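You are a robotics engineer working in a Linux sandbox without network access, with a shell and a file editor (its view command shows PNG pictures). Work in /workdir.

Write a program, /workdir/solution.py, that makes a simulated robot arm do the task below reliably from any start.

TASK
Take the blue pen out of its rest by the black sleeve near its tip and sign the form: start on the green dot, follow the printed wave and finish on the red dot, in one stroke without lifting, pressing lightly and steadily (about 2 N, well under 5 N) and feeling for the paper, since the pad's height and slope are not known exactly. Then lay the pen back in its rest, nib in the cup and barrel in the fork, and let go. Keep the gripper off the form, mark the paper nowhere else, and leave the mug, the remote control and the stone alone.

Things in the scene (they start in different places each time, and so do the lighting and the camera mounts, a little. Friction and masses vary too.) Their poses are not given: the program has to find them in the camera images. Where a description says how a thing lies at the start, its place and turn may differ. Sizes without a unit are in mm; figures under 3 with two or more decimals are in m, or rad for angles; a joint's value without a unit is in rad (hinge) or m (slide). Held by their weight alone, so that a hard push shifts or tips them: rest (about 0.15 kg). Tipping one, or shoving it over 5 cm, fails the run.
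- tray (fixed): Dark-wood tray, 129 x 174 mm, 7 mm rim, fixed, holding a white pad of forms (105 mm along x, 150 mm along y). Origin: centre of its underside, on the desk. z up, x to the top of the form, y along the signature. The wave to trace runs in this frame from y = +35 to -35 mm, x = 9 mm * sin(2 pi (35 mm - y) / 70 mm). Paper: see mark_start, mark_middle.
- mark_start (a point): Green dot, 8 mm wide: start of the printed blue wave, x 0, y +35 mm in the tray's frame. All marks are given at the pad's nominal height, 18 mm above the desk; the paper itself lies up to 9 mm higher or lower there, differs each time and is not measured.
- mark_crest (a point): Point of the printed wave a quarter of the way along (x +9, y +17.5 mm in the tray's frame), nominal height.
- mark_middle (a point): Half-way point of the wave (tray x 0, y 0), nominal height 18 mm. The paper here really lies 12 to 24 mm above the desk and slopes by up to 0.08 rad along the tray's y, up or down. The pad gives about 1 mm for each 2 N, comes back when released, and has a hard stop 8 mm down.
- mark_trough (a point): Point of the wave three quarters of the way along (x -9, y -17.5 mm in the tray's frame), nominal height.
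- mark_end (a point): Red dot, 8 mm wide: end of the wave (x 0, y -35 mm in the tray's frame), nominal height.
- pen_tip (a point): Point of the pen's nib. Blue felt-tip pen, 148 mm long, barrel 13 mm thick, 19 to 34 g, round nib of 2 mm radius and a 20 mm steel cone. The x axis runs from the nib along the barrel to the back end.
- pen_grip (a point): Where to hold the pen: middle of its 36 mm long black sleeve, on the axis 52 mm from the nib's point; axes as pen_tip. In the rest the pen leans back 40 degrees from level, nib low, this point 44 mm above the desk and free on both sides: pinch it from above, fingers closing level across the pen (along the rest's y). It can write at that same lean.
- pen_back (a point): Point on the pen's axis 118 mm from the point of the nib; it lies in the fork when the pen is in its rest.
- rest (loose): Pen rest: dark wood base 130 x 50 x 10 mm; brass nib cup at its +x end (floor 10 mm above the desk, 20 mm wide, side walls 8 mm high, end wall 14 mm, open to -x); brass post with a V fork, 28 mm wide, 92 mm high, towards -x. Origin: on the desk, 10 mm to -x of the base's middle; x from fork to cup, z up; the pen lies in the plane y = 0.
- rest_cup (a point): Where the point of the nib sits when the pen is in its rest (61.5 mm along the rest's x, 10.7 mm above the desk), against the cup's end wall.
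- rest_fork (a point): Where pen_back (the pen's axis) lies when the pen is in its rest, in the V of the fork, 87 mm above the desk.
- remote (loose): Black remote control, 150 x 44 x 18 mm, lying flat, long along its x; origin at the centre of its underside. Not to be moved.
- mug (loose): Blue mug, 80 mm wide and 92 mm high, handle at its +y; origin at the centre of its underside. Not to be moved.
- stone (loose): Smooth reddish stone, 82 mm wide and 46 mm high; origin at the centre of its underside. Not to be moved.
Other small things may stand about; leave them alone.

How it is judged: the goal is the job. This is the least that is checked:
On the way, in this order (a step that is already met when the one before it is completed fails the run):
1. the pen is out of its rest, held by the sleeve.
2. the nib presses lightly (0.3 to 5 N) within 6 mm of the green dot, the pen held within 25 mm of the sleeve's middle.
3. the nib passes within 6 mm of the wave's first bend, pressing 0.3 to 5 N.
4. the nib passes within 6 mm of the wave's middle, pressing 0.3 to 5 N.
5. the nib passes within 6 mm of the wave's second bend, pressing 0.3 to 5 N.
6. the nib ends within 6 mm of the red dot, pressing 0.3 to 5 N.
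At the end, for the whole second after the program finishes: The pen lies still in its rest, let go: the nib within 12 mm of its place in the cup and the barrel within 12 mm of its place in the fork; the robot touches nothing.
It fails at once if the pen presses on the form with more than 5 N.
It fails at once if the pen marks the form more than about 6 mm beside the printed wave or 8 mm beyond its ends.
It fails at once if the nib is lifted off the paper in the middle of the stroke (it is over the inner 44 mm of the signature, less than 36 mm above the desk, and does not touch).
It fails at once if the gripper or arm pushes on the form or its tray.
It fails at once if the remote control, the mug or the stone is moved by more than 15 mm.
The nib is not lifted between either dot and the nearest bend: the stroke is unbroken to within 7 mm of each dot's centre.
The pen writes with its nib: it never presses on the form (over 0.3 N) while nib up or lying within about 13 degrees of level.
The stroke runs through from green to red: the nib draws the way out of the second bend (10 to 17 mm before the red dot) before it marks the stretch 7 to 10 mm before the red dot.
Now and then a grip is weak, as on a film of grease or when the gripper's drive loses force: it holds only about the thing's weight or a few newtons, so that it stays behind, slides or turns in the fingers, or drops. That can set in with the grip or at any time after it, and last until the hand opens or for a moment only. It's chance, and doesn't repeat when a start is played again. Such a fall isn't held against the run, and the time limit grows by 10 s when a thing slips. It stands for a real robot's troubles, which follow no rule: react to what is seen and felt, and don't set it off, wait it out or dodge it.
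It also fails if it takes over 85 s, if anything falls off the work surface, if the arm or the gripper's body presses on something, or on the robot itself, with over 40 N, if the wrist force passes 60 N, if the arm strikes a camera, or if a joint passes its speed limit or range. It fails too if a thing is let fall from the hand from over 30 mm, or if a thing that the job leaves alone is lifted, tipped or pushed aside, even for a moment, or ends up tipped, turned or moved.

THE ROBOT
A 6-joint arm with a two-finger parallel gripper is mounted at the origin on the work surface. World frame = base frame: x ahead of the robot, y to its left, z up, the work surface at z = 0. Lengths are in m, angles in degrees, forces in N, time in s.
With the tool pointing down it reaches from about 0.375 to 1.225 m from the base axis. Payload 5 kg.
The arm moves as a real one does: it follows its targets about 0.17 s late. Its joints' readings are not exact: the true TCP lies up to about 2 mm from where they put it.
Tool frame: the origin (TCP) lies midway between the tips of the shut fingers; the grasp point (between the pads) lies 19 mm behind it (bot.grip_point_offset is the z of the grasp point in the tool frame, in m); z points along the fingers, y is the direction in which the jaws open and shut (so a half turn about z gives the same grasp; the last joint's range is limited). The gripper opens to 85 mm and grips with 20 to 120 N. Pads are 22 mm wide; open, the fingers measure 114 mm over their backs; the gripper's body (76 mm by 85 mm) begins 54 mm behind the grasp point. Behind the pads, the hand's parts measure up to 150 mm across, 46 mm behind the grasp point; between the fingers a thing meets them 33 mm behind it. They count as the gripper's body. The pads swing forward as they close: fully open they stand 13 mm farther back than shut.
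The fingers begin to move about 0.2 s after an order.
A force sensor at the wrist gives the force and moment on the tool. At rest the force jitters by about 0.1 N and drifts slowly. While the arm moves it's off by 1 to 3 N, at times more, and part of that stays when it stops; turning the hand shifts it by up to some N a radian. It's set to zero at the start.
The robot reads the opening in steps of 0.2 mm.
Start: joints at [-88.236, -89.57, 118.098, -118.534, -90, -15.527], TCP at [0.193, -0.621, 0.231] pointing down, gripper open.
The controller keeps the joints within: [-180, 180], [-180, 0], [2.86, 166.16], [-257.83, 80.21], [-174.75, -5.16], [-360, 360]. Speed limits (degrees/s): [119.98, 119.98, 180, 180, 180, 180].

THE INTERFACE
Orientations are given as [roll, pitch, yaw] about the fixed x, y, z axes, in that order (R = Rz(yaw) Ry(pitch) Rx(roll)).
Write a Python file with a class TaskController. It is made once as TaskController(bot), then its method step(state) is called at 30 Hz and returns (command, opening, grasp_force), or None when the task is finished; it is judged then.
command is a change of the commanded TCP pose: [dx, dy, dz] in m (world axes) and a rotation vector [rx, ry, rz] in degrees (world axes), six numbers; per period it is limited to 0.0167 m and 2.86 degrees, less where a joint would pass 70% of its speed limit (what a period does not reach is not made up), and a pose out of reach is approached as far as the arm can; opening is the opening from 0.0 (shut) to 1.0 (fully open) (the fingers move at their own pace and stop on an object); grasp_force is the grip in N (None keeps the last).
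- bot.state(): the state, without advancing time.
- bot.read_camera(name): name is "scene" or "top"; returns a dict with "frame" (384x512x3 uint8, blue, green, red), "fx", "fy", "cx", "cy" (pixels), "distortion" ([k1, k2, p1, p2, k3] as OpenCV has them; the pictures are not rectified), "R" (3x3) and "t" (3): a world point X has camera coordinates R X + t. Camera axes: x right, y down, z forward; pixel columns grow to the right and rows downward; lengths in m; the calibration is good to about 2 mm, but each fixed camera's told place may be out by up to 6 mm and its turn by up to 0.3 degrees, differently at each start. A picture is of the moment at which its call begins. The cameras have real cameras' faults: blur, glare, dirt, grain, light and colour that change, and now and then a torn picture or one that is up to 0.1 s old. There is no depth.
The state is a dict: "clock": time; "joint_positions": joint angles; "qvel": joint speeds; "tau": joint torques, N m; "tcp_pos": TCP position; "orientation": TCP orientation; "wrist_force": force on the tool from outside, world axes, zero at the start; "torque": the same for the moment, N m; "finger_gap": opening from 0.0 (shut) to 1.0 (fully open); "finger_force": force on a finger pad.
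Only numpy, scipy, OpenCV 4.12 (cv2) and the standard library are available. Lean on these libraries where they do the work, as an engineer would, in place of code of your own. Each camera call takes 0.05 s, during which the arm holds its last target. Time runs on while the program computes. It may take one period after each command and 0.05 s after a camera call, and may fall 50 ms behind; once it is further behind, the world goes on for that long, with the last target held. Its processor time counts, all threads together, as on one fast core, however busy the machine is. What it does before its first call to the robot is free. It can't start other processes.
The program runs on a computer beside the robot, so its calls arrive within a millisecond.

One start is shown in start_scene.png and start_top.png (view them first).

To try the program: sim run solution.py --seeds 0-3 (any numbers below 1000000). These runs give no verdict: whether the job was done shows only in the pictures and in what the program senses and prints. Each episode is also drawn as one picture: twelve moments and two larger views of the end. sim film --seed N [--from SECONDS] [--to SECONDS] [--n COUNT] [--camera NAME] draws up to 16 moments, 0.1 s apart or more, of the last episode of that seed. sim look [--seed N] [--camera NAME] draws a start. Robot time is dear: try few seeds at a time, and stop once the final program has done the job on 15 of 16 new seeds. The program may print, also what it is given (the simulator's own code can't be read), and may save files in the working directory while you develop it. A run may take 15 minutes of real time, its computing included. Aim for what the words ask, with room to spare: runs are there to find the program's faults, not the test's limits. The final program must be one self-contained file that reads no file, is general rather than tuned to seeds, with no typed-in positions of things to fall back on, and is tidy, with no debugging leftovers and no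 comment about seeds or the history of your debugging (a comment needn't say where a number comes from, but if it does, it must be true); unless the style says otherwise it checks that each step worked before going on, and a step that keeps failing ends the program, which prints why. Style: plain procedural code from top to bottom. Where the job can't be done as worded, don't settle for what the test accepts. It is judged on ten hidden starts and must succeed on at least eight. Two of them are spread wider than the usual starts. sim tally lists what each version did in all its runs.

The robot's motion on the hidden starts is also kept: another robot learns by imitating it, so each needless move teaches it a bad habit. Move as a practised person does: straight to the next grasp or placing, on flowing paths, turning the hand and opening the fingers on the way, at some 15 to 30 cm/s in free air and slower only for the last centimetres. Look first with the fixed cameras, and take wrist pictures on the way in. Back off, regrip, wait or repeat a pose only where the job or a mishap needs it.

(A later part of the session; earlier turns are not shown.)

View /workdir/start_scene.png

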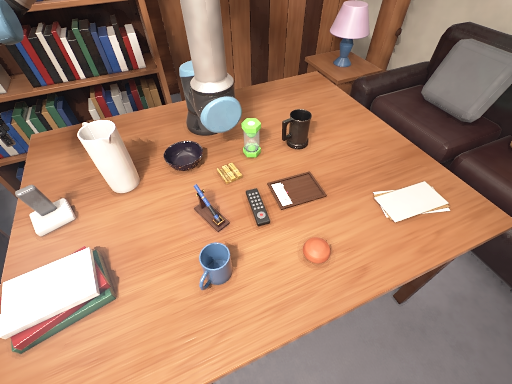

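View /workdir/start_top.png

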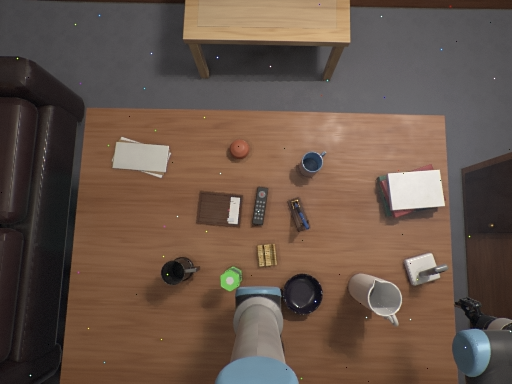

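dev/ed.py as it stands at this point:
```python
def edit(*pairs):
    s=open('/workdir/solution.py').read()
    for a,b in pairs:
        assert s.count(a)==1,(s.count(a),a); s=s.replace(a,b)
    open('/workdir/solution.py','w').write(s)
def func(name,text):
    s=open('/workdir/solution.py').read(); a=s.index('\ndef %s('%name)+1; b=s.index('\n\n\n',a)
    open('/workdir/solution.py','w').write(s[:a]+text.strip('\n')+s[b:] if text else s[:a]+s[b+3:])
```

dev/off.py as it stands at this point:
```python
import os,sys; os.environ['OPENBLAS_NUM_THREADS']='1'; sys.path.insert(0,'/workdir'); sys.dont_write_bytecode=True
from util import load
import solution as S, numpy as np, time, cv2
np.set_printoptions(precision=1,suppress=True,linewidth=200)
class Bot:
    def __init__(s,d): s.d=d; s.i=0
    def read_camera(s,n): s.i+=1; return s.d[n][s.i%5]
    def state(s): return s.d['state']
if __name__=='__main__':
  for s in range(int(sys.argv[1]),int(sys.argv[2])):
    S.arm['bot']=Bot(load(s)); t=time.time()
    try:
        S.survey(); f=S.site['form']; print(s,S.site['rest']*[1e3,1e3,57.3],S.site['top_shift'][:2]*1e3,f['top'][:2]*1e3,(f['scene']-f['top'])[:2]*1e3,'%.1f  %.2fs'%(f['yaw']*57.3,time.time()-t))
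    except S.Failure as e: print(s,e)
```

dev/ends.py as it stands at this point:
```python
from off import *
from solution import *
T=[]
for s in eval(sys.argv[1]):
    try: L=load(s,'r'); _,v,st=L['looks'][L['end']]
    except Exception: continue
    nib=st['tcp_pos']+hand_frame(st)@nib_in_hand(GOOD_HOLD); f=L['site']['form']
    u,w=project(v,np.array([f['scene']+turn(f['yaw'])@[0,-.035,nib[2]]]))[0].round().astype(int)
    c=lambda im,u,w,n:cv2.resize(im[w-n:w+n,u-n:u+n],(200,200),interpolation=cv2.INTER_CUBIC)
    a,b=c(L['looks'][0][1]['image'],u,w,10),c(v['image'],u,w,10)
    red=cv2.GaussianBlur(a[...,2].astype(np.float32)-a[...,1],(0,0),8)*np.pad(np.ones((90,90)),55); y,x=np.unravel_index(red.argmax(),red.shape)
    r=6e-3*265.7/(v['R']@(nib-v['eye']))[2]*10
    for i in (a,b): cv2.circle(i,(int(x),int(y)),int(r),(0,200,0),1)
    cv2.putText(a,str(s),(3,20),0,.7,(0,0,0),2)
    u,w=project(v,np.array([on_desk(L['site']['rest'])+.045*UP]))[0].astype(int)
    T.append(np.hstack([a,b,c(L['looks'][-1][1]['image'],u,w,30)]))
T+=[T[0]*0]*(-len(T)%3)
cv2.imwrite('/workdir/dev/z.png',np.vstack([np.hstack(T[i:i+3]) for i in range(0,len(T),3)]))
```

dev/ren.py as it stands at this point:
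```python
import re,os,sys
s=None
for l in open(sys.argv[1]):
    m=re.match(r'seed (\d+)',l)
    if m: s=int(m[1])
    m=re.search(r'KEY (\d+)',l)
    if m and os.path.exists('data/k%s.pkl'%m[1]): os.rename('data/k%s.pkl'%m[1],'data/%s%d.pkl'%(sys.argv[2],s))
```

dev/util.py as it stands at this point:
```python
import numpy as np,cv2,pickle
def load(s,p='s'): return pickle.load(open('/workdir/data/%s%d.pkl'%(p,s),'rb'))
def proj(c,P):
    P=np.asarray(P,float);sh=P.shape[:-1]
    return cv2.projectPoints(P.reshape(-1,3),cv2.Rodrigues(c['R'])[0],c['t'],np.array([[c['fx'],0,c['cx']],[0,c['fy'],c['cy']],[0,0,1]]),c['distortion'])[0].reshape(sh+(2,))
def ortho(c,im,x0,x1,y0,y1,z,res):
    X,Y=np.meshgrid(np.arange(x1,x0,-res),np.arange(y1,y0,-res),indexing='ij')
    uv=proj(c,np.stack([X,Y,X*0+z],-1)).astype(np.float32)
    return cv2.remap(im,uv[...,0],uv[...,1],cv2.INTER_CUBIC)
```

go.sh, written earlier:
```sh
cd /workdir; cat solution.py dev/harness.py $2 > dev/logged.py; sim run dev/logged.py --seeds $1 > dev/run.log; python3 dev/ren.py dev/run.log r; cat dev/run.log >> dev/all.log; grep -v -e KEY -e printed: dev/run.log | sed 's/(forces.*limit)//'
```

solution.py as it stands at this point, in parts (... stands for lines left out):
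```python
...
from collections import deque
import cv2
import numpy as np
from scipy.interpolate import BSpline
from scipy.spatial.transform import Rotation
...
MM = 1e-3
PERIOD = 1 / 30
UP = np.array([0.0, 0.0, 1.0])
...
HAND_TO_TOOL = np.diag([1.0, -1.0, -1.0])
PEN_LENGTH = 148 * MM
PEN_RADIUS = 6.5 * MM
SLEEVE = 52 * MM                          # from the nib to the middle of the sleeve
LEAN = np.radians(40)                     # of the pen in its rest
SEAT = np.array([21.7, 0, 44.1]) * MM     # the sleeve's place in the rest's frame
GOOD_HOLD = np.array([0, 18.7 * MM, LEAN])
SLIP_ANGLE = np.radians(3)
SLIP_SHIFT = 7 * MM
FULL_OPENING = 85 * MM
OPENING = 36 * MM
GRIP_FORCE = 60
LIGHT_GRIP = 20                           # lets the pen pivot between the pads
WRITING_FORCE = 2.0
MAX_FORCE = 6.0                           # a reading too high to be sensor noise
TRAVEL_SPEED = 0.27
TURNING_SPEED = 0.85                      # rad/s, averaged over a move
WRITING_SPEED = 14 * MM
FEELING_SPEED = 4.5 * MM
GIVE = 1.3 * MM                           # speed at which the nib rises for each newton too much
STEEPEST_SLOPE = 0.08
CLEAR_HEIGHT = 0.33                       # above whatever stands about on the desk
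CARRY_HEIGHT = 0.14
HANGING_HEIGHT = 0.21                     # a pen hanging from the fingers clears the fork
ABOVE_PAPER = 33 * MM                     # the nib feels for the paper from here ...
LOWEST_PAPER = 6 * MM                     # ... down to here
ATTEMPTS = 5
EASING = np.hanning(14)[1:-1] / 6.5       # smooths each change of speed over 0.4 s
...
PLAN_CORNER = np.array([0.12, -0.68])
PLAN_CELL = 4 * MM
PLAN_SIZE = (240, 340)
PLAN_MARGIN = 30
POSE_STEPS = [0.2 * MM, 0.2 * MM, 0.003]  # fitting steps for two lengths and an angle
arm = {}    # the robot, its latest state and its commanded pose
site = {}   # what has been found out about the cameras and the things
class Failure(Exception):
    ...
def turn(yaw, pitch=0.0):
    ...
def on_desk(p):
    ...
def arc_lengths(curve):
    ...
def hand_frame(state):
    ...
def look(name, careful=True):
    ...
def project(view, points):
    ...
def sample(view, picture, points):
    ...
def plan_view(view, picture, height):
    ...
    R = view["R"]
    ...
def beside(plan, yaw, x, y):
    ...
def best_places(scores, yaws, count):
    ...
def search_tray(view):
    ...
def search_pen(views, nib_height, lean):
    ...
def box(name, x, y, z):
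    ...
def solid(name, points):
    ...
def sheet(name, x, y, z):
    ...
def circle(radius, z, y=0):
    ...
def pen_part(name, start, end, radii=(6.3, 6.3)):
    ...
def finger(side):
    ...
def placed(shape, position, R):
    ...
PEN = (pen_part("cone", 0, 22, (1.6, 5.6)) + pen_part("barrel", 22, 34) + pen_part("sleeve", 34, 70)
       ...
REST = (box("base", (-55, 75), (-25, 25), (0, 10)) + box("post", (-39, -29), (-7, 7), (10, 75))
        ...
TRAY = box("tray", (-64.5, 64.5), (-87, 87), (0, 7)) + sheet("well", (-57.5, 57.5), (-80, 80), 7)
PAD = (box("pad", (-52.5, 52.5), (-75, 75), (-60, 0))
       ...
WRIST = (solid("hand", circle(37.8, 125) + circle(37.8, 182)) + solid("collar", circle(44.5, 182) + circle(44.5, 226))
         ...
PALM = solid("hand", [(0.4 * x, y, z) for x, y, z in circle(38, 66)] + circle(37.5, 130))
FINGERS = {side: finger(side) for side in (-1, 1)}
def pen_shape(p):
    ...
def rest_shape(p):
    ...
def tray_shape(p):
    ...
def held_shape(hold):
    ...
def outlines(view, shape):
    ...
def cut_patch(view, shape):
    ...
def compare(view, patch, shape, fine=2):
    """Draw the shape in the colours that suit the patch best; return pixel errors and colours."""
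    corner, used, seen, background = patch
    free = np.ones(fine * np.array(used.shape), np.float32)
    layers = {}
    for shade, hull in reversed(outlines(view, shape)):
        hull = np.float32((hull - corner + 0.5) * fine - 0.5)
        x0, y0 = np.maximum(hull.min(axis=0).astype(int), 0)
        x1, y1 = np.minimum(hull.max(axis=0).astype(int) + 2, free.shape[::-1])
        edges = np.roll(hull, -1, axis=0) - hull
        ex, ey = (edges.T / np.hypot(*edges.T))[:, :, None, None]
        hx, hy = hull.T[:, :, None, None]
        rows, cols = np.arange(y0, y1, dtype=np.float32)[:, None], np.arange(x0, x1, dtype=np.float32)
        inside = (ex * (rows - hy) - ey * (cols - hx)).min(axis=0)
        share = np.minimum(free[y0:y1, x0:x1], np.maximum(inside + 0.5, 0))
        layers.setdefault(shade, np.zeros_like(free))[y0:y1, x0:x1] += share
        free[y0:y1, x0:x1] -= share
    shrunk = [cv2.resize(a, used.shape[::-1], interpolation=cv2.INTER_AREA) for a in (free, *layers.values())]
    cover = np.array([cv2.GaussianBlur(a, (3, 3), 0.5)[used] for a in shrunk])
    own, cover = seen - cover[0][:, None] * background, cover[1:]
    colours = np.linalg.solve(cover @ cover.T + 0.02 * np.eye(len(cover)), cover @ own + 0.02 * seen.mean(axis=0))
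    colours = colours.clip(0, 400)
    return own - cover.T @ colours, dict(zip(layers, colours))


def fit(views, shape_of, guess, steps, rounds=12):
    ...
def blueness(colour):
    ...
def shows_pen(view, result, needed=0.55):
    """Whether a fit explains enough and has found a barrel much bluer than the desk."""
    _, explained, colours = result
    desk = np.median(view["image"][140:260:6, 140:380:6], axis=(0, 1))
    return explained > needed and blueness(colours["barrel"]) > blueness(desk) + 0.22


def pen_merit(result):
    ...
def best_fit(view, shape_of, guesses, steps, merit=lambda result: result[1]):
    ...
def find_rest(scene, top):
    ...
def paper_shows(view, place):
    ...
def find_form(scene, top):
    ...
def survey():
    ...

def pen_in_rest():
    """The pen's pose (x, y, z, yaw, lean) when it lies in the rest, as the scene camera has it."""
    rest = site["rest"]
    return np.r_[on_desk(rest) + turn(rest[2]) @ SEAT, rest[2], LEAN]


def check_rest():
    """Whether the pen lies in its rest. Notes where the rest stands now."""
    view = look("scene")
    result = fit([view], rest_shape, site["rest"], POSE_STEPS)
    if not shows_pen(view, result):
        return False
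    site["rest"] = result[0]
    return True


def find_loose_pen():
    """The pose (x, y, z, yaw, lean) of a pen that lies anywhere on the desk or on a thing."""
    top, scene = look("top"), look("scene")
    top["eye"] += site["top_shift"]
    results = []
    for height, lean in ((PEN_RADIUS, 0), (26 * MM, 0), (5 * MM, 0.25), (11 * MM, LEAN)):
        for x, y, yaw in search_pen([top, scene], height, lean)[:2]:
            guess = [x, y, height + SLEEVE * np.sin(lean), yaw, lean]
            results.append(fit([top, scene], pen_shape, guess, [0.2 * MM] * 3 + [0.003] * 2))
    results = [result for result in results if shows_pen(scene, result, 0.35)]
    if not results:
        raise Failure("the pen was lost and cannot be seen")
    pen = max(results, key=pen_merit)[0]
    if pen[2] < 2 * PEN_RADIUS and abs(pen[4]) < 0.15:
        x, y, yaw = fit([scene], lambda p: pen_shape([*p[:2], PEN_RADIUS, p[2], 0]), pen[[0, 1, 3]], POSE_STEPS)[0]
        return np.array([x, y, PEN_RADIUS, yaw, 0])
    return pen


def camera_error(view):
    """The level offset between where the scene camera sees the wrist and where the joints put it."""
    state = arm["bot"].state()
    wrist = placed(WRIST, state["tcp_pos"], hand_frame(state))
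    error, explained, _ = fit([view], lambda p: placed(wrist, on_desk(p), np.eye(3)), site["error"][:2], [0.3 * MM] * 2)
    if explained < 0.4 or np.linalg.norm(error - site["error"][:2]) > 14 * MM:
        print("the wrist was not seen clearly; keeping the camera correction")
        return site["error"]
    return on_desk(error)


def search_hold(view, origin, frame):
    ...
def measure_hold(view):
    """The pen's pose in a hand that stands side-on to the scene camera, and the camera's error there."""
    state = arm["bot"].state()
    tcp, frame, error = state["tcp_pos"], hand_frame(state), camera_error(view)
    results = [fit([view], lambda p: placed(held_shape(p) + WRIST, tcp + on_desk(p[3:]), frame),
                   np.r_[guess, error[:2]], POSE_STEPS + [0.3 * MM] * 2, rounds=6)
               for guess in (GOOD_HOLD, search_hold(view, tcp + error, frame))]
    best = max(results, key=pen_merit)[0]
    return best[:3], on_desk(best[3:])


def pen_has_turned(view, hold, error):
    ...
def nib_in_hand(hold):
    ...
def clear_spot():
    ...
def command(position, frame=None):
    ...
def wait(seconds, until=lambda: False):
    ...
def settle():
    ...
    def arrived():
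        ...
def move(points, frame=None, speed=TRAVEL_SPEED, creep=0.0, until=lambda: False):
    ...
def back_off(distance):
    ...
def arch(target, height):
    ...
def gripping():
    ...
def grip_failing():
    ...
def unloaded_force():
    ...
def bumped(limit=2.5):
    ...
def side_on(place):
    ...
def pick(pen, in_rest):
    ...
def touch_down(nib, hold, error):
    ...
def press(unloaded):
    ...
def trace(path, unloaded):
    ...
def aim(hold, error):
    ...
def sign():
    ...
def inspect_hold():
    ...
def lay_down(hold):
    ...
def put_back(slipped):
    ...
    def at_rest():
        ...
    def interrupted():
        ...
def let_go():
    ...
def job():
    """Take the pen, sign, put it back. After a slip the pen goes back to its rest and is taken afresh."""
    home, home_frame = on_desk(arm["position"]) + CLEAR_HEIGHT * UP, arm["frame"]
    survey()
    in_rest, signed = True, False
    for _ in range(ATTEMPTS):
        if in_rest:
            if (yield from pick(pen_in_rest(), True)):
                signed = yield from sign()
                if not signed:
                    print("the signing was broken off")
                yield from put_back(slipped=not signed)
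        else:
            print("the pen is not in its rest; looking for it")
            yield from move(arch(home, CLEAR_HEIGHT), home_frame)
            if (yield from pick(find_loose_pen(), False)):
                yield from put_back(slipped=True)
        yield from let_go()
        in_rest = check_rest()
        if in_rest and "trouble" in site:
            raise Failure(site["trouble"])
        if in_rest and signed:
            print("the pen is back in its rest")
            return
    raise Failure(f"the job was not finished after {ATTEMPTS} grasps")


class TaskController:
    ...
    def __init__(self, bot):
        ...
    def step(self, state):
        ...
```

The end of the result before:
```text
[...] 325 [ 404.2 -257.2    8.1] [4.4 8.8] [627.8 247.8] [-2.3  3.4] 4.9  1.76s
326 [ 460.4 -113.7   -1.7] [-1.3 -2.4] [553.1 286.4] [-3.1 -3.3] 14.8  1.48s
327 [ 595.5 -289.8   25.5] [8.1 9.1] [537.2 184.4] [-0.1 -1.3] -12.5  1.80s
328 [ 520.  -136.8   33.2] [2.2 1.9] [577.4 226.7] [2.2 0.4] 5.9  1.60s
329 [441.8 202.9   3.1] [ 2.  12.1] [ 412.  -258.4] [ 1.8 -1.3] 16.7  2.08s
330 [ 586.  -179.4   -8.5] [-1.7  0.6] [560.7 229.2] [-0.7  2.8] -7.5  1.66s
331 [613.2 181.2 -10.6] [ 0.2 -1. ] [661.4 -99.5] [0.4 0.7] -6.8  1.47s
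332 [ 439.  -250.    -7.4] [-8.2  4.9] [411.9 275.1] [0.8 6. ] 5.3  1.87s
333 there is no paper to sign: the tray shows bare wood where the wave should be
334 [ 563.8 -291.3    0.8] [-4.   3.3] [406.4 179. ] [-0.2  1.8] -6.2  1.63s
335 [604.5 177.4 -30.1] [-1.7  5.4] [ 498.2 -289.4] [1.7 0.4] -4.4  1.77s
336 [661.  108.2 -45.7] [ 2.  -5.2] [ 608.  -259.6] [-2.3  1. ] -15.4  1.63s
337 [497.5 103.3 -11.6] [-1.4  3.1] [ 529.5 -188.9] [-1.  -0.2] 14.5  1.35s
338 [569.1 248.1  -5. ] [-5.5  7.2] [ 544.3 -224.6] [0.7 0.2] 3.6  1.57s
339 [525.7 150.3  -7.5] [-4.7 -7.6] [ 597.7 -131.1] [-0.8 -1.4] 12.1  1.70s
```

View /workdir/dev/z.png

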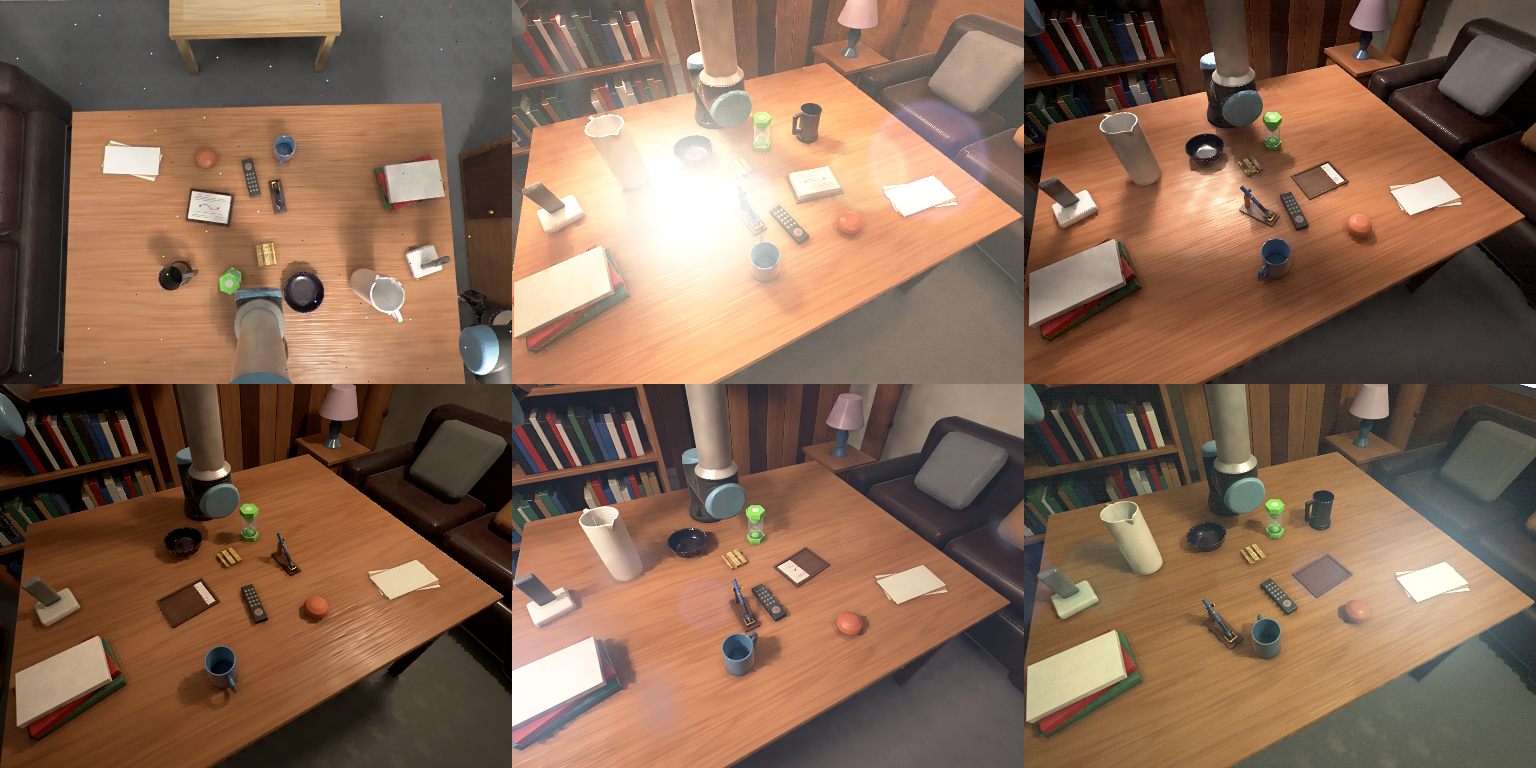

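```bash
cd /workdir/dev; cp ../solution.py v_before_glare.py; python3 - <<'E'
from ed import *
edit(('''    own, cover = seen - cover[0][:, None] * background, cover[1:]
    colours = np.linalg.solve(cover @ cover.T + 0.02 * np.eye(len(cover)), cover @ own + 0.02 * seen.mean(axis=0))
    colours = colours.clip(0, 400)
''','''    own = seen - cover[0][:, None] * background
    # Glare adds a gradient of brightness across the whole shape.
    ramps = np.array(np.nonzero(used)) / np.array(used.shape)[:, None] - 0.5
    cover = np.vstack([cover[1:], ramps * (1 - cover[0])])
    colours = np.linalg.solve(cover @ cover.T + 0.02 * np.eye(len(cover)), cover @ own + 0.02 * seen.mean(axis=0))
    colours[:-2] = colours[:-2].clip(0, 400)
'''),("> blueness(desk) + 0.22","> blueness(desk) + 0.65 * abs(blueness(desk))"))
E
cd ..; cat > dev/off3.py <<'E'
from off import *
import glob,re,multiprocessing as mp
import v_before_glare as O
def one(s):
    d=load(s); out=[]
    for M in (O,S):
        M.arm['bot']=Bot(d)
        try: M.survey(); f=M.site['form']; out.append(np.r_[M.site['rest'][:2],f['scene'][:2],(f['scene']-f['top'])[:2]]*1e3)
        except M.Failure as e: out.append(str(e)[:20])
    return s,out
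if __name__=='__main__':
    R=mp.Pool(4).map(one,sorted(int(re.search(r's(\d+)',f.split('/')[-1])[1]) for f in glob.glob('/workdir/data/s*.pkl')))
    ok=[(s,o) for s,o in R if not any(isinstance(x,str) for x in o)]
    print([(s,o) for s,o in R if any(isinstance(x,str) for x in o) and str(o[0])!=str(o[1])])
    A=np.array([o for s,o in ok]); print(len(A),'scene-top sd',A[:,0,4:].std(0),A[:,1,4:].std(0))
    for s,o in ok:
        if np.abs(o[0]-o[1]).max()>2: print(s,*o)
    sunk=[s for s,o in R if isinstance(o[1],str)]; print(sunk)
    cv2.imwrite('dev/z.png',np.vstack([np.hstack([load(s)['scene'][0]['frame'][130:290,130:400] for s in [x for x in sunk if x>=300][i:i+3]]) for i in (0,3,6)]))
    for s in [2,9,12,13,27,31,35,45,51,*range(100,106),107]:
        L=load(s,'r'); ce=[c for c in L['calls'] if c[0]=='camera_error']; o=[]
        for M in (O,S):
            M.site.update(L['site']); _,v,st=L['looks'][ce[0][1]]; M.arm['bot']=Bot({'state':st}); e=M.camera_error(dict(v,image=v['image'].astype(np.float32)))
            _,v,st=L['looks'][ce[1][1]]; M.arm['bot']=Bot({'state':st}); h,er=M.measure_hold(dict(v,image=v['image'].astype(np.float32))); o.append(np.r_[e[:2]*1e3,h*[1e3,1e3,57.3],M.aim(h,er)[:2]*1e3])
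        print(s,o[1][2:5],o[1]-o[0])
E
python3 dev/off3.py
```

View /workdir/dev/z.png

```text
[(203, ['the pen was not foun', array([576.3, -78.2, 549.8, 185.8,   1.7,  -0.5])])]
61 scene-top sd [1.6 2. ] [1.6 1.9]
6 [ 517.  -212.6  528.   189.7    3.2    0.1] [ 517.1 -212.6  528.1  189.8    1.     0.5]
301 [ 520.4  282.4  555.6 -179.1   -2.2    0.9] [ 520.2  282.3  557.  -179.2   -0.     0.1]
302 [ 438.1  302.6  534.8 -176.1    3.2    0.3] [ 438.1  302.6  531.3 -175.7   -0.7    1.3]
315 [ 476.7 -150.1  667.2  122.6    0.2   -0.1] [ 476.7 -150.1  667.2  122.8   -1.9   -1.5]
332 [ 439.  -250.   412.7  281.2    0.8    6. ] [ 439.1 -250.1  416.2  277.5    4.     2.8]
334 [ 563.8 -291.3  406.2  180.8   -0.2    1.8] [ 563.7 -291.4  406.2  180.8   -0.4   -0.4]
[8, 14, 18, 23, 26, 30, 211, 212, 214, 215, 306, 310, 311, 314, 317, 320, 322, 324, 333]
2 [ 1.4 19.5 40.4] [-0.3  1.2 -0.2 -0.4  0.  -0.1  0.1]
9 [-1.9 17.3 40.6] [-0.2 -0.  -0.1 -0.2 -0.1 -0.1 -0.5]
12 [ 1.9 18.2 40.4] [-0.3 -0.2 -1.2  2.  -0.1  2.   2. ]
13 [-1.5 16.3 40.1] [-0.  -0.1 -0.3 -0.7 -0.2 -0.1 -0.5]
27 [ 2.1 19.5 39.4] [ 0.2 -0.1 -0.2  0.5  0.   0.1  0.3]
31 [-1.5 16.7 39.9] [-0.1 -0.1  0.  -0.  -0.  -0.   0. ]
35 [-0.8 16.8 40.6] [-0.1 -0.1 -0.   0.1 -0.  -0.  -0. ]
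45 [-3.2 15.4 40. ] [-0.   0.1 -0.   0.   0.  -0.1  0. ]
51 [-0.9 18.  39.8] [ 0.1  0.   0.1 -0.4  0.  -0.2 -0.2]
100 [-0.7 17.4 39.9] [ 0.1  0.1  0.1  0.  -0.1 -0.1 -0. ]
101 [-1.9 16.7 40.7] [-0.4 -0.2  0.3  0.3  0.1  0.1  0.2]
102 [ 1.4 18.3 40. ] [-0.5 -0.6  0.1  0.6 -0.4  0.6 -0.3]
103 [-1.  16.5 40.2] [ 0.1  0.1  0.1 -0.   0.1 -0.1 -0. ]
104 [-0.5 19.1 40.7] [-0.   0.  -0.   1.1 -0.1  1.1  0.2]
105 [-0.1 15.9 41.7] [ 0.1  0.7  2.1 -2.4 -0.2 -3.2 -0.7]
107 [ 3.2 17.4 40.2] [-0.   0.1  0.2  0.   0.  -0.2  0.1]
```

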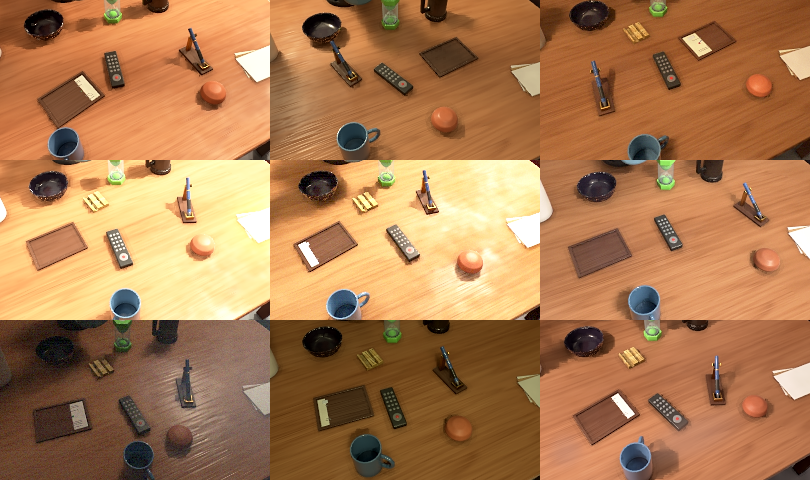

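```bash
cd /workdir; bash dev/go.sh 203,12,105,332,316,336 | grep -e seed -e peaks -e signed -e broken -e 'the pen' -e stopped -e measure_hold -e wrist | grep -v drawn; python3 dev/ends.py '[203,12,105,332,316,336]'
```

View /workdir/dev/z.png

```text
seed 203: ran (22.56 s, 1.43 s of it while the program computed)
  peaks : {'wrist_N': 1.96, 'joint_speed': 0.25}
      9.1 measure_hold [ 3.  17.7 40.3  5.  -4.   0. ]
    signed, pressing 2.0 N (1.3 to 2.6 N)
    the pen is back in its rest
seed 12: ran (27.5 s, 1.58 s of it while the program computed)
  peaks : {'wrist_N': 2.04, 'joint_speed': 0.52}
      10.9 measure_hold [ 0.2 18.3 40.5  6.7 -0.4  0. ]
    signed, pressing 1.9 N (1.3 to 2.5 N)
    the pen is back in its rest
seed 105: ran (23.92 s, 1.65 s of it while the program computed)
  peaks : {'wrist_N': 2.35, 'joint_speed': 0.24}
      9.5 measure_hold [ -0.2  16.3  42.  -10.5   3.5   0. ]
    signed, pressing 2.0 N (1.5 to 2.7 N)
    the pen is back in its rest
seed 332: ran (25.85 s, 1.58 s of it while the program computed)
  peaks : {'wrist_N': 2.08, 'joint_speed': 0.31}
      9.5 measure_hold [-2.  17.9 40.2 -8.3 10.9  0. ]
    signed, pressing 1.8 N (1.0 to 2.5 N)
    the pen is back in its rest
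seed 316: ran (26.08 s, 1.9 s of it while the program computed)
  peaks : {'wrist_N': 2.05, 'joint_speed': 0.29}
      9.2 measure_hold [-0.3 19.1 40.8 -1.2 -6.7  0. ]
    signed, pressing 1.8 N (1.0 to 2.5 N)
    the pen is back in its rest
seed 336: ran (25.24 s, 1.74 s of it while the program computed)
  peaks : {'wrist_N': 2.33, 'joint_speed': 0.53}
      10.8 measure_hold [-0.9 17.7 40.9 -0.6 -6.1  0. ]
    signed, pressing 2.0 N (1.3 to 2.7 N)
    the pen is back in its rest
```

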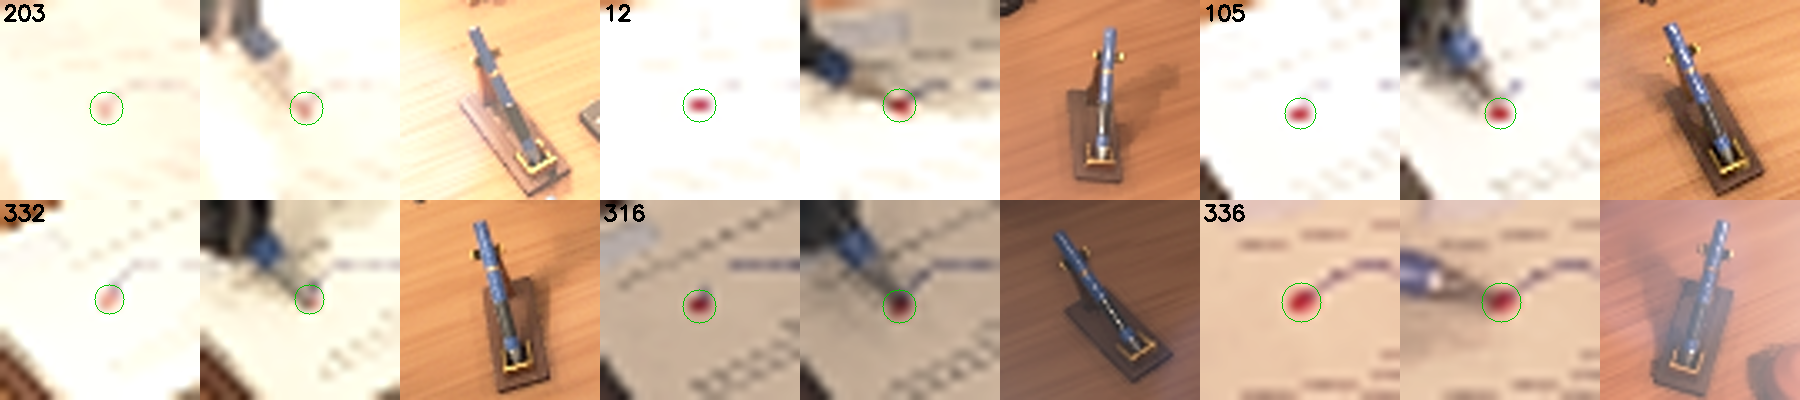

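```bash
cd /workdir; cat > dev/c1.py <<'E'
from off import *
for s in (10,41,44,50):
    L=load(s,'r')
    for n,i,_,r in L['calls']:
        if n in('check_rest','find_loose_pen'):
            S.site.update(L['site']); S.look=lambda name,c=True:[dict(l[1],image=l[1]['image'].astype(np.float32),eye=l[1]['eye'].copy()) for l in L['looks'][:i+1] if l[0]==name][-1]
            x=getattr(S,n)(); print(s,n,(bool(r),x) if n=='check_rest' else (x-r)*1e3,end=' | ')
    print()
E
python3 dev/c1.py; sim run solution.py --seeds 400-415 | tee dev/final2.log | grep -v -e printed: | sed 's/(forces.*limit)//'; sim tally | tail -8
```

```text
10 check_rest (False, False) | 10 find_loose_pen [-0.1  1.2  0.  16.1  0. ] | 10 check_rest (True, True) | 10 check_rest (True, True) | 
41 check_rest (False, False) | 41 find_loose_pen [ 0.1 -0.1  0.  -2.4  0. ] | 41 check_rest (True, True) | 41 check_rest (True, True) | 
44 check_rest (False, False) | 44 find_loose_pen [0.4 0.4 0.  9.4 0. ] | 44 check_rest (True, True) | 44 check_rest (True, True) | 
50 check_rest (False, False) | 50 find_loose_pen [-0.2  0.5  0.  -3.   0. ] | 50 check_rest (False, False) | 50 find_loose_pen [-0.4  1.1  0.   0.4  0. ] | 50 check_rest (True, True) | 50 check_rest (True, True) | 
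seed 400: ran (26.87 s, 1.19 s of it while the program computed)
  peaks : {'wrist_N': 2.27, 'joint_speed': 0.41}
    signed, pressing 2.0 N (1.2 to 2.6 N)
    the pen is back in its rest
seed 401: ran (21.99 s, 1.34 s of it while the program computed)
  peaks : {'wrist_N': 2.86, 'joint_speed': 0.25}
    signed, pressing 2.0 N (1.2 to 2.7 N)
    the pen is back in its rest
seed 402: ran (25.01 s, 1.56 s of it while the program computed)
  peaks : {'wrist_N': 2.43, 'joint_speed': 0.45}
    signed, pressing 2.0 N (1.4 to 2.4 N)
    the pen is back in its rest
seed 403: ran (28.45 s, 1.47 s of it while the program computed)
  peaks : {'wrist_N': 2.05, 'joint_speed': 0.33}
    signed, pressing 1.9 N (1.2 to 2.5 N)
    the pen is back in its rest
seed 404: ran (24.11 s, 1.41 s of it while the program computed)
  peaks : {'wrist_N': 2.31, 'joint_speed': 0.29}
    signed, pressing 1.9 N (1.1 to 2.7 N)
    the pen is back in its rest
seed 405: ran (29.19 s, 1.38 s of it while the program computed)
  peaks : {'wrist_N': 4.69, 'joint_speed': 0.51}
    the signing was broken off
    signed, pressing 2.0 N (1.1 to 2.6 N)
    the pen is back in its rest
seed 406: ran (23.01 s, 1.46 s of it while the program computed)
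  peaks : {'wrist_N': 2.48, 'joint_speed': 0.25}
    signed, pressing 2.0 N (1.2 to 2.7 N)
    the pen is back in its rest
seed 407: ran (25.36 s, 1.56 s of it while the program computed)
  peaks : {'wrist_N': 2.09, 'joint_speed': 0.24}
    signed, pressing 1.8 N (1.0 to 2.5 N)
    the pen is back in its rest
seed 408: ran (6.01 s, 3.81 s of it while the program computed)
  peaks : {'wrist_N': 0.03, 'joint_speed': 0.0}
    stopped: there is no paper to sign: the tray shows bare wood where the wave should be
seed 409: ran (6.09 s, 3.89 s of it while the program computed)
  peaks : {'wrist_N': 0.03, 'joint_speed': 0.0}
    stopped: there is no paper to sign: the tray shows bare wood where the wave should be
seed 410: ran (24.52 s, 1.48 s of it while the program computed)
  peaks : {'wrist_N': 2.36, 'joint_speed': 0.25}
    signed, pressing 1.9 N (1.1 to 2.4 N)
    the pen is back in its rest
seed 411: ran (5.3 s, 3.1 s of it while the program computed)
  peaks : {'wrist_N': 0.03, 'joint_speed': 0.0}
    stopped: there is no paper to sign: the tray shows bare wood where the wave should be
seed 412: ran (5.28 s, 3.08 s of it while the program computed)
  peaks : {'wrist_N': 0.03, 'joint_speed': 0.0}
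    stopped: there is no paper to sign: the tray shows bare wood where the wave should be
seed 413: ran (22.95 s, 1.47 s of it while the program computed)
  peaks : {'wrist_N': 2.28, 'joint_speed': 0.24}
    signed, pressing 2.0 N (1.2 to 2.7 N)
    the pen is back in its rest
seed 414: ran (24.01 s, 1.62 s of it while the program computed)
  peaks : {'wrist_N': 2.43, 'joint_speed': 0.27}
    signed, pressing 2.0 N (1.5 to 2.7 N)
    the pen is back in its rest
seed 415: ran (35.54 s, 1.54 s of it while the program computed)
  peaks : {'wrist_N': 3.03, 'joint_speed': 0.38}
    the signing was broken off
    signed, pressing 1.9 N (1.2 to 2.5 N)
    the pen is back in its rest
seed 400 drawn, picture: /workdir/pics/film_169_400.png
seed 401 drawn, picture: /workdir/pics/film_169_401.png
seed 402 drawn, picture: /workdir/pics/film_169_402.png
seed 403 drawn, picture: /workdir/pics/film_169_403.png
seed 404 drawn, picture: /workdir/pics/film_169_404.png
seed 405 drawn, picture: /workdir/pics/film_169_405.png
seed 406 drawn, picture: /workdir/pics/film_169_406.png
seed 407 drawn, picture: /workdir/pics/film_169_407.png
seed 410 drawn, picture: /workdir/pics/film_169_410.png
seed 413 drawn, picture: /workdir/pics/film_169_413.png
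seed 414 drawn, picture: /workdir/pics/film_169_414.png
seed 415 drawn, picture: /workdir/pics/film_169_415.png
16 run
version 17, dev/logged.py: 1 runs, on seeds 50; peak wrist force 2 N, highest fall 0 mm, largest shift of a thing to be left alone 1 mm
version 18, dev/logged.py: 1 runs, on seeds 49; peak wrist force 2 N, highest fall 0 mm, largest shift of a thing to be left alone 1 mm
version 19, dev/logged.py: 1 runs, on seeds 50; peak wrist force 4 N, highest fall 144 mm, largest shift of a thing to be left alone 2 mm
version 20, dev/logged.py: 1 runs, on seeds 10; peak wrist force 6 N, highest fall 9 mm, largest shift of a thing to be left alone 2 mm
version 21, dev/logged.py: 8 runs, on seeds 100-107; peak wrist force 3 N, highest fall 0 mm, largest shift of a thing to be left alone 2 mm
version 22, solution.py: 16 runs, on seeds 200-215; peak wrist force 3 N, highest fall 0 mm, largest shift of a thing to be left alone 2 mm
version 23, dev/logged.py: 6 runs, on seeds 12,105,203,316,332,336; peak wrist force 2 N, highest fall 0 mm, largest shift of a thing to be left alone 2 mm
version 24, solution.py as it stands: 16 runs, on seeds 400-415; peak wrist force 5 N, highest fall 0 mm, largest shift of a thing to be left alone 2 mm
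```

```bash
cd /workdir; sim tally | cut -c1-230 | head -17; for s in 408 409 411 412; do sim look --seed $s >/dev/null; done; sim film --seed 405 --from 6.5 --to 12 --n 8; sim film --seed 415 --from 7 --to 18 --n 12; python3 -c "
import cv2,numpy as np,glob
a=np.hstack([cv2.imread('pics/look_%d.png'%s)[130:290,110:410] for s in (408,409,411,412)])
cv2.imwrite('dev/z.png',np.vstack([a]+[cv2.resize(i,(1200,i.shape[0]*1200//i.shape[1])) for i in (cv2.imread(glob.glob('pics/part_*_%d.png'%s)[0]) for s in (405,415))]))"
```

View /workdir/dev/z.png

```text
versions 1-12: 115 runs
version 13, dev/logged.py: 1 runs, on seeds 44; peak wrist force 5 N, highest fall 95 mm, largest shift of a thing to be left alone 12 mm
version 14, dev/logged.py: 1 runs, on seeds 46; peak wrist force 2 N, highest fall 1 mm, largest shift of a thing to be left alone 1 mm
version 15, dev/logged.py: 1 runs, on seeds 47; peak wrist force 2 N, highest fall 1 mm, largest shift of a thing to be left alone 2 mm
version 16, dev/logged.py: 1 runs, on seeds 49; peak wrist force 2 N, highest fall 0 mm, largest shift of a thing to be left alone 1 mm
version 17, dev/logged.py: 1 runs, on seeds 50; peak wrist force 2 N, highest fall 0 mm, largest shift of a thing to be left alone 1 mm
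version 18, dev/logged.py: 1 runs, on seeds 49; peak wrist force 2 N, highest fall 0 mm, largest shift of a thing to be left alone 1 mm
version 19, dev/logged.py: 1 runs, on seeds 50; peak wrist force 4 N, highest fall 144 mm, largest shift of a thing to be left alone 2 mm
version 20, dev/logged.py: 1 runs, on seeds 10; peak wrist force 6 N, highest fall 9 mm, largest shift of a thing to be left alone 2 mm
version 21, dev/logged.py: 8 runs, on seeds 100-107; peak wrist force 3 N, highest fall 0 mm, largest shift of a thing to be left alone 2 mm
version 22, solution.py: 16 runs, on seeds 200-215; peak wrist force 3 N, highest fall 0 mm, largest shift of a thing to be left alone 2 mm
version 23, dev/logged.py: 6 runs, on seeds 12,105,203,316,332,336; peak wrist force 2 N, highest fall 0 mm, largest shift of a thing to be left alone 2 mm
version 24, solution.py as it stands: 16 runs, on seeds 400-415; peak wrist force 5 N, highest fall 0 mm, largest shift of a thing to be left alone 2 mm
picture: /workdir/pics/part_1_405.png
picture: /workdir/pics/part_2_415.png
[ WARN:0@0.010] global loadsave.cpp:275 findDecoder imread_('pics/look_408.png'): can't open/read file: check file path/integrity
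Traceback (most recent call last):
  File "<string>", line 3, in <module>
    a=np.hstack([cv2.imread('pics/look_%d.png'%s)[130:290,110:410] for s in (408,409,411,412)])
                 ~~~~~~~~~~~~~~~~~~~~~~~~~~~~~~~~^^^^^^^^^^^^^^^^^
TypeError: 'NoneType' object is not subscriptable
```

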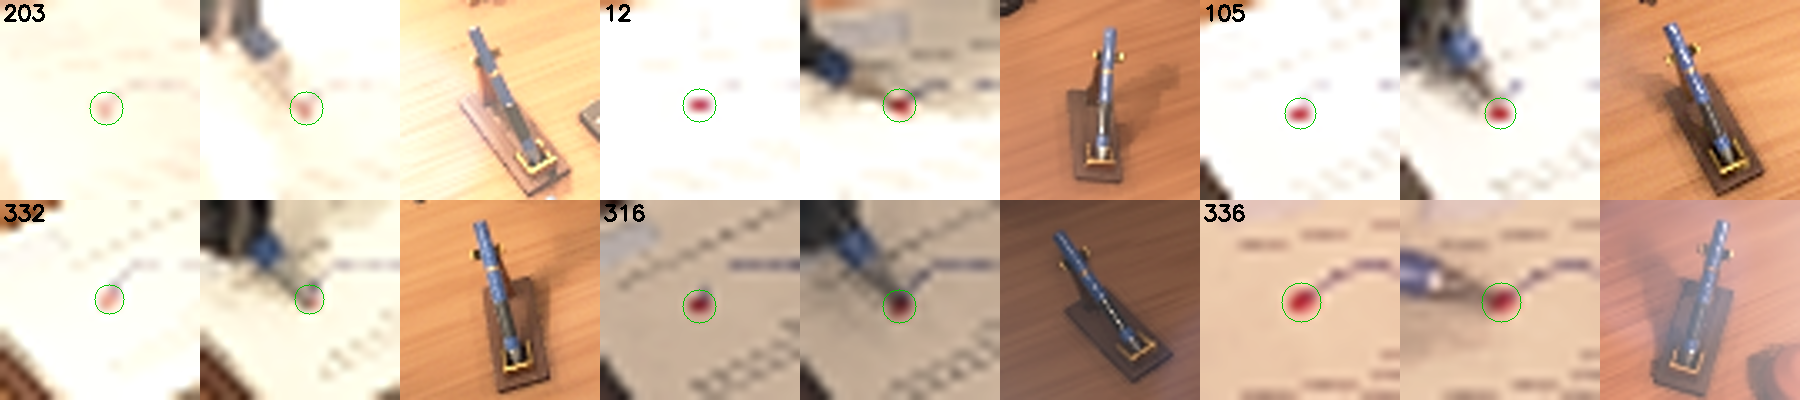

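```bash
cd /workdir; (cat dev/grab.py; echo '# still') > dev/still.py; sim run dev/still.py --seeds 408,409,411,412 > dev/g4.log; python3 dev/ren.py dev/g4.log s; sim tally | tail -2; cd dev; python3 -c "
from util import *
import glob
a=np.hstack([load(s)['scene'][0]['frame'][130:290,110:410] for s in (408,409,411,412)])
cv2.imwrite('z.png',np.vstack([a]+[cv2.resize(i,(1200,i.shape[0]*1200//i.shape[1])) for i in (cv2.imread(glob.glob('../pics/part_*_%d.png'%s)[0]) for s in (405,415))]))"
```

View /workdir/dev/z.png

```text
version 24, solution.py as it stands: 16 runs, on seeds 400-415; peak wrist force 5 N, highest fall 0 mm, largest shift of a thing to be left alone 2 mm
version 25, dev/still.py: 4 runs, on seeds 408-409,411-412; peak wrist force 0 N, highest fall 0 mm, largest shift of a thing to be left alone 0 mm
```

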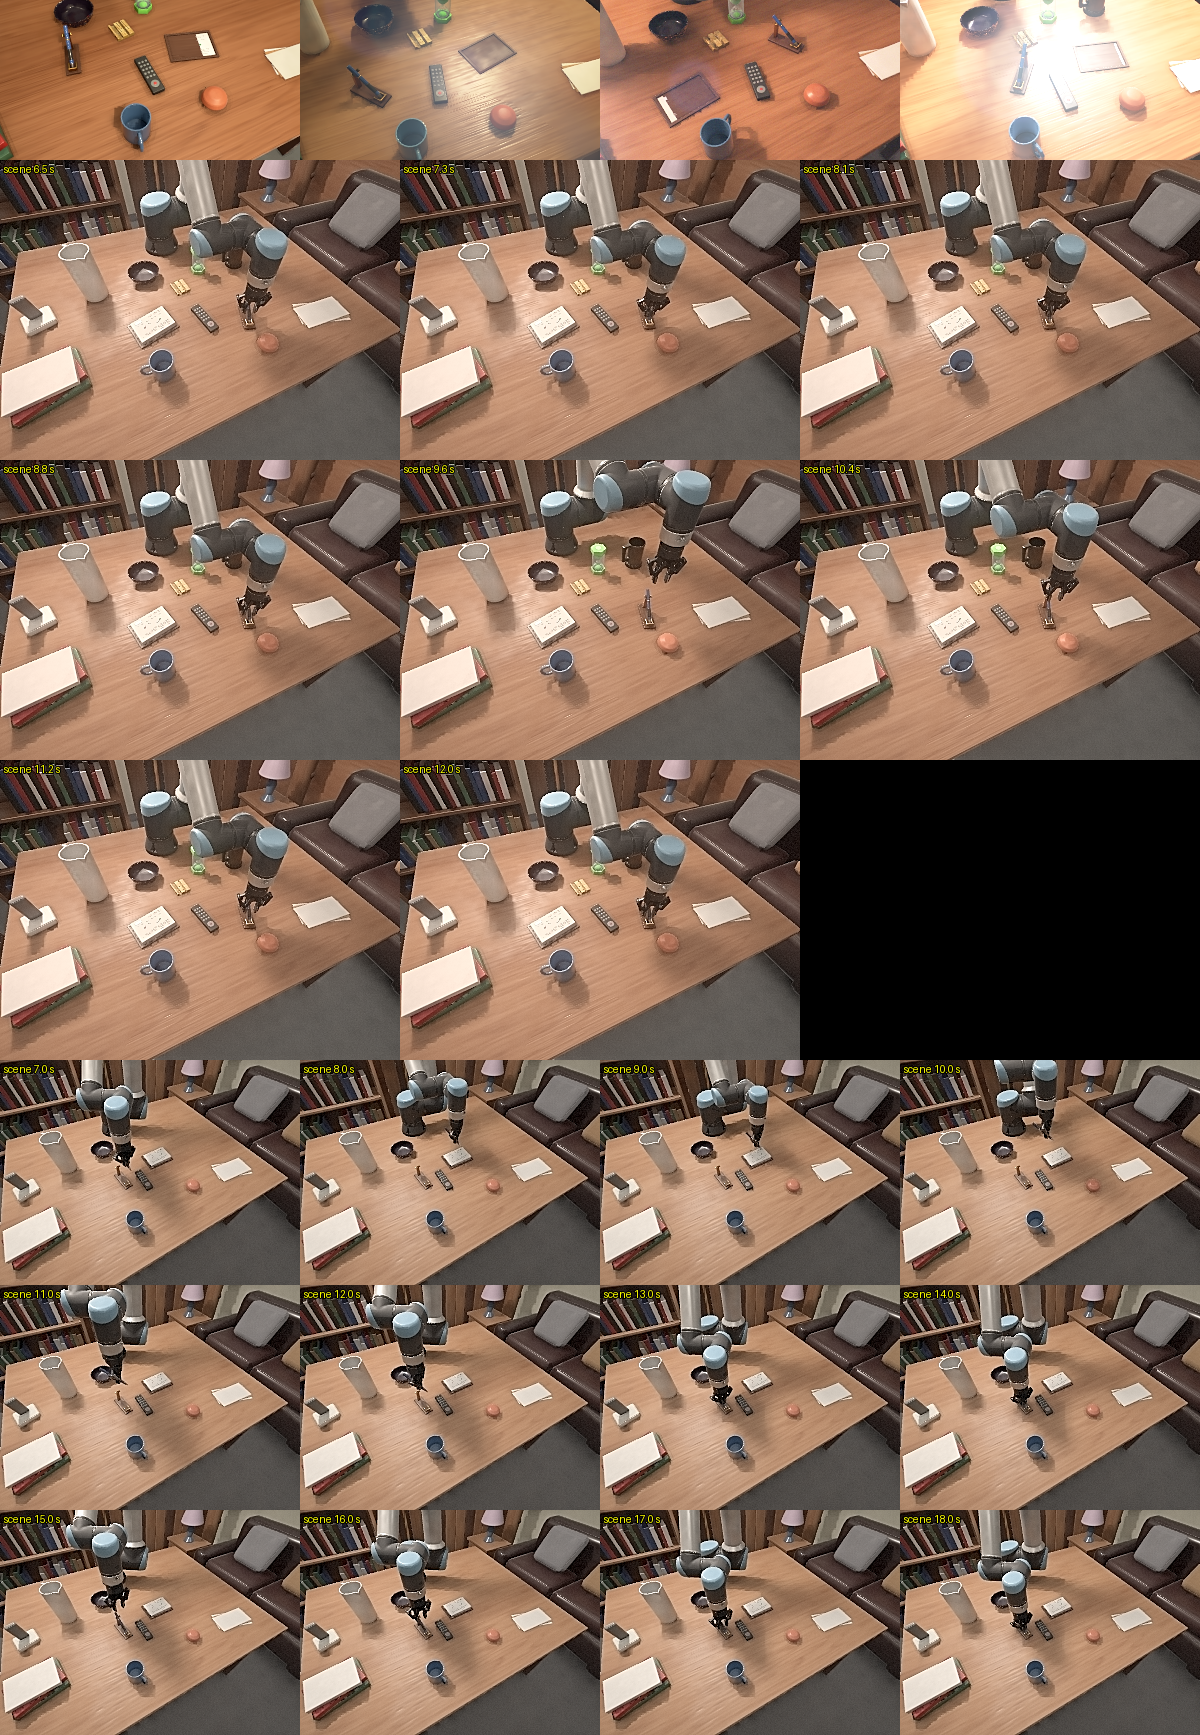

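```bash
cd /workdir; cat > dev/idle.py <<'E'
class TaskController:
    def __init__(s,bot): pass
    def step(s,st): return None if st['clock']>30 else ([0]*6,1.0,None)
E
sim run dev/idle.py --seeds 47 >/dev/null; sim tally | tail -1; cd dev; python3 -c "
from util import *
cv2.imwrite('z.png',cv2.resize(load(412)['top'][0]['frame'][130:290,130:380],None,fx=3,fy=3))"; wc -l ../solution.py
```

View /workdir/dev/z.png

```text
version 26, dev/idle.py: 1 runs, on seeds 47; peak wrist force 0 N, highest fall 0 mm, largest shift of a thing to be left alone 0 mm
853 ../solution.py
```

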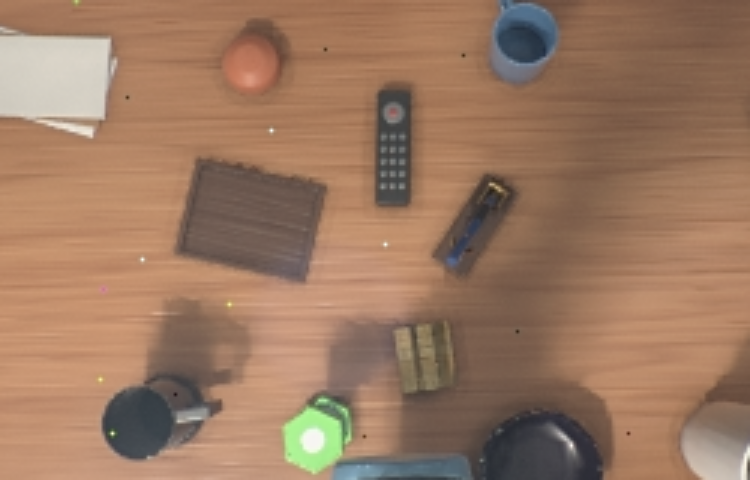

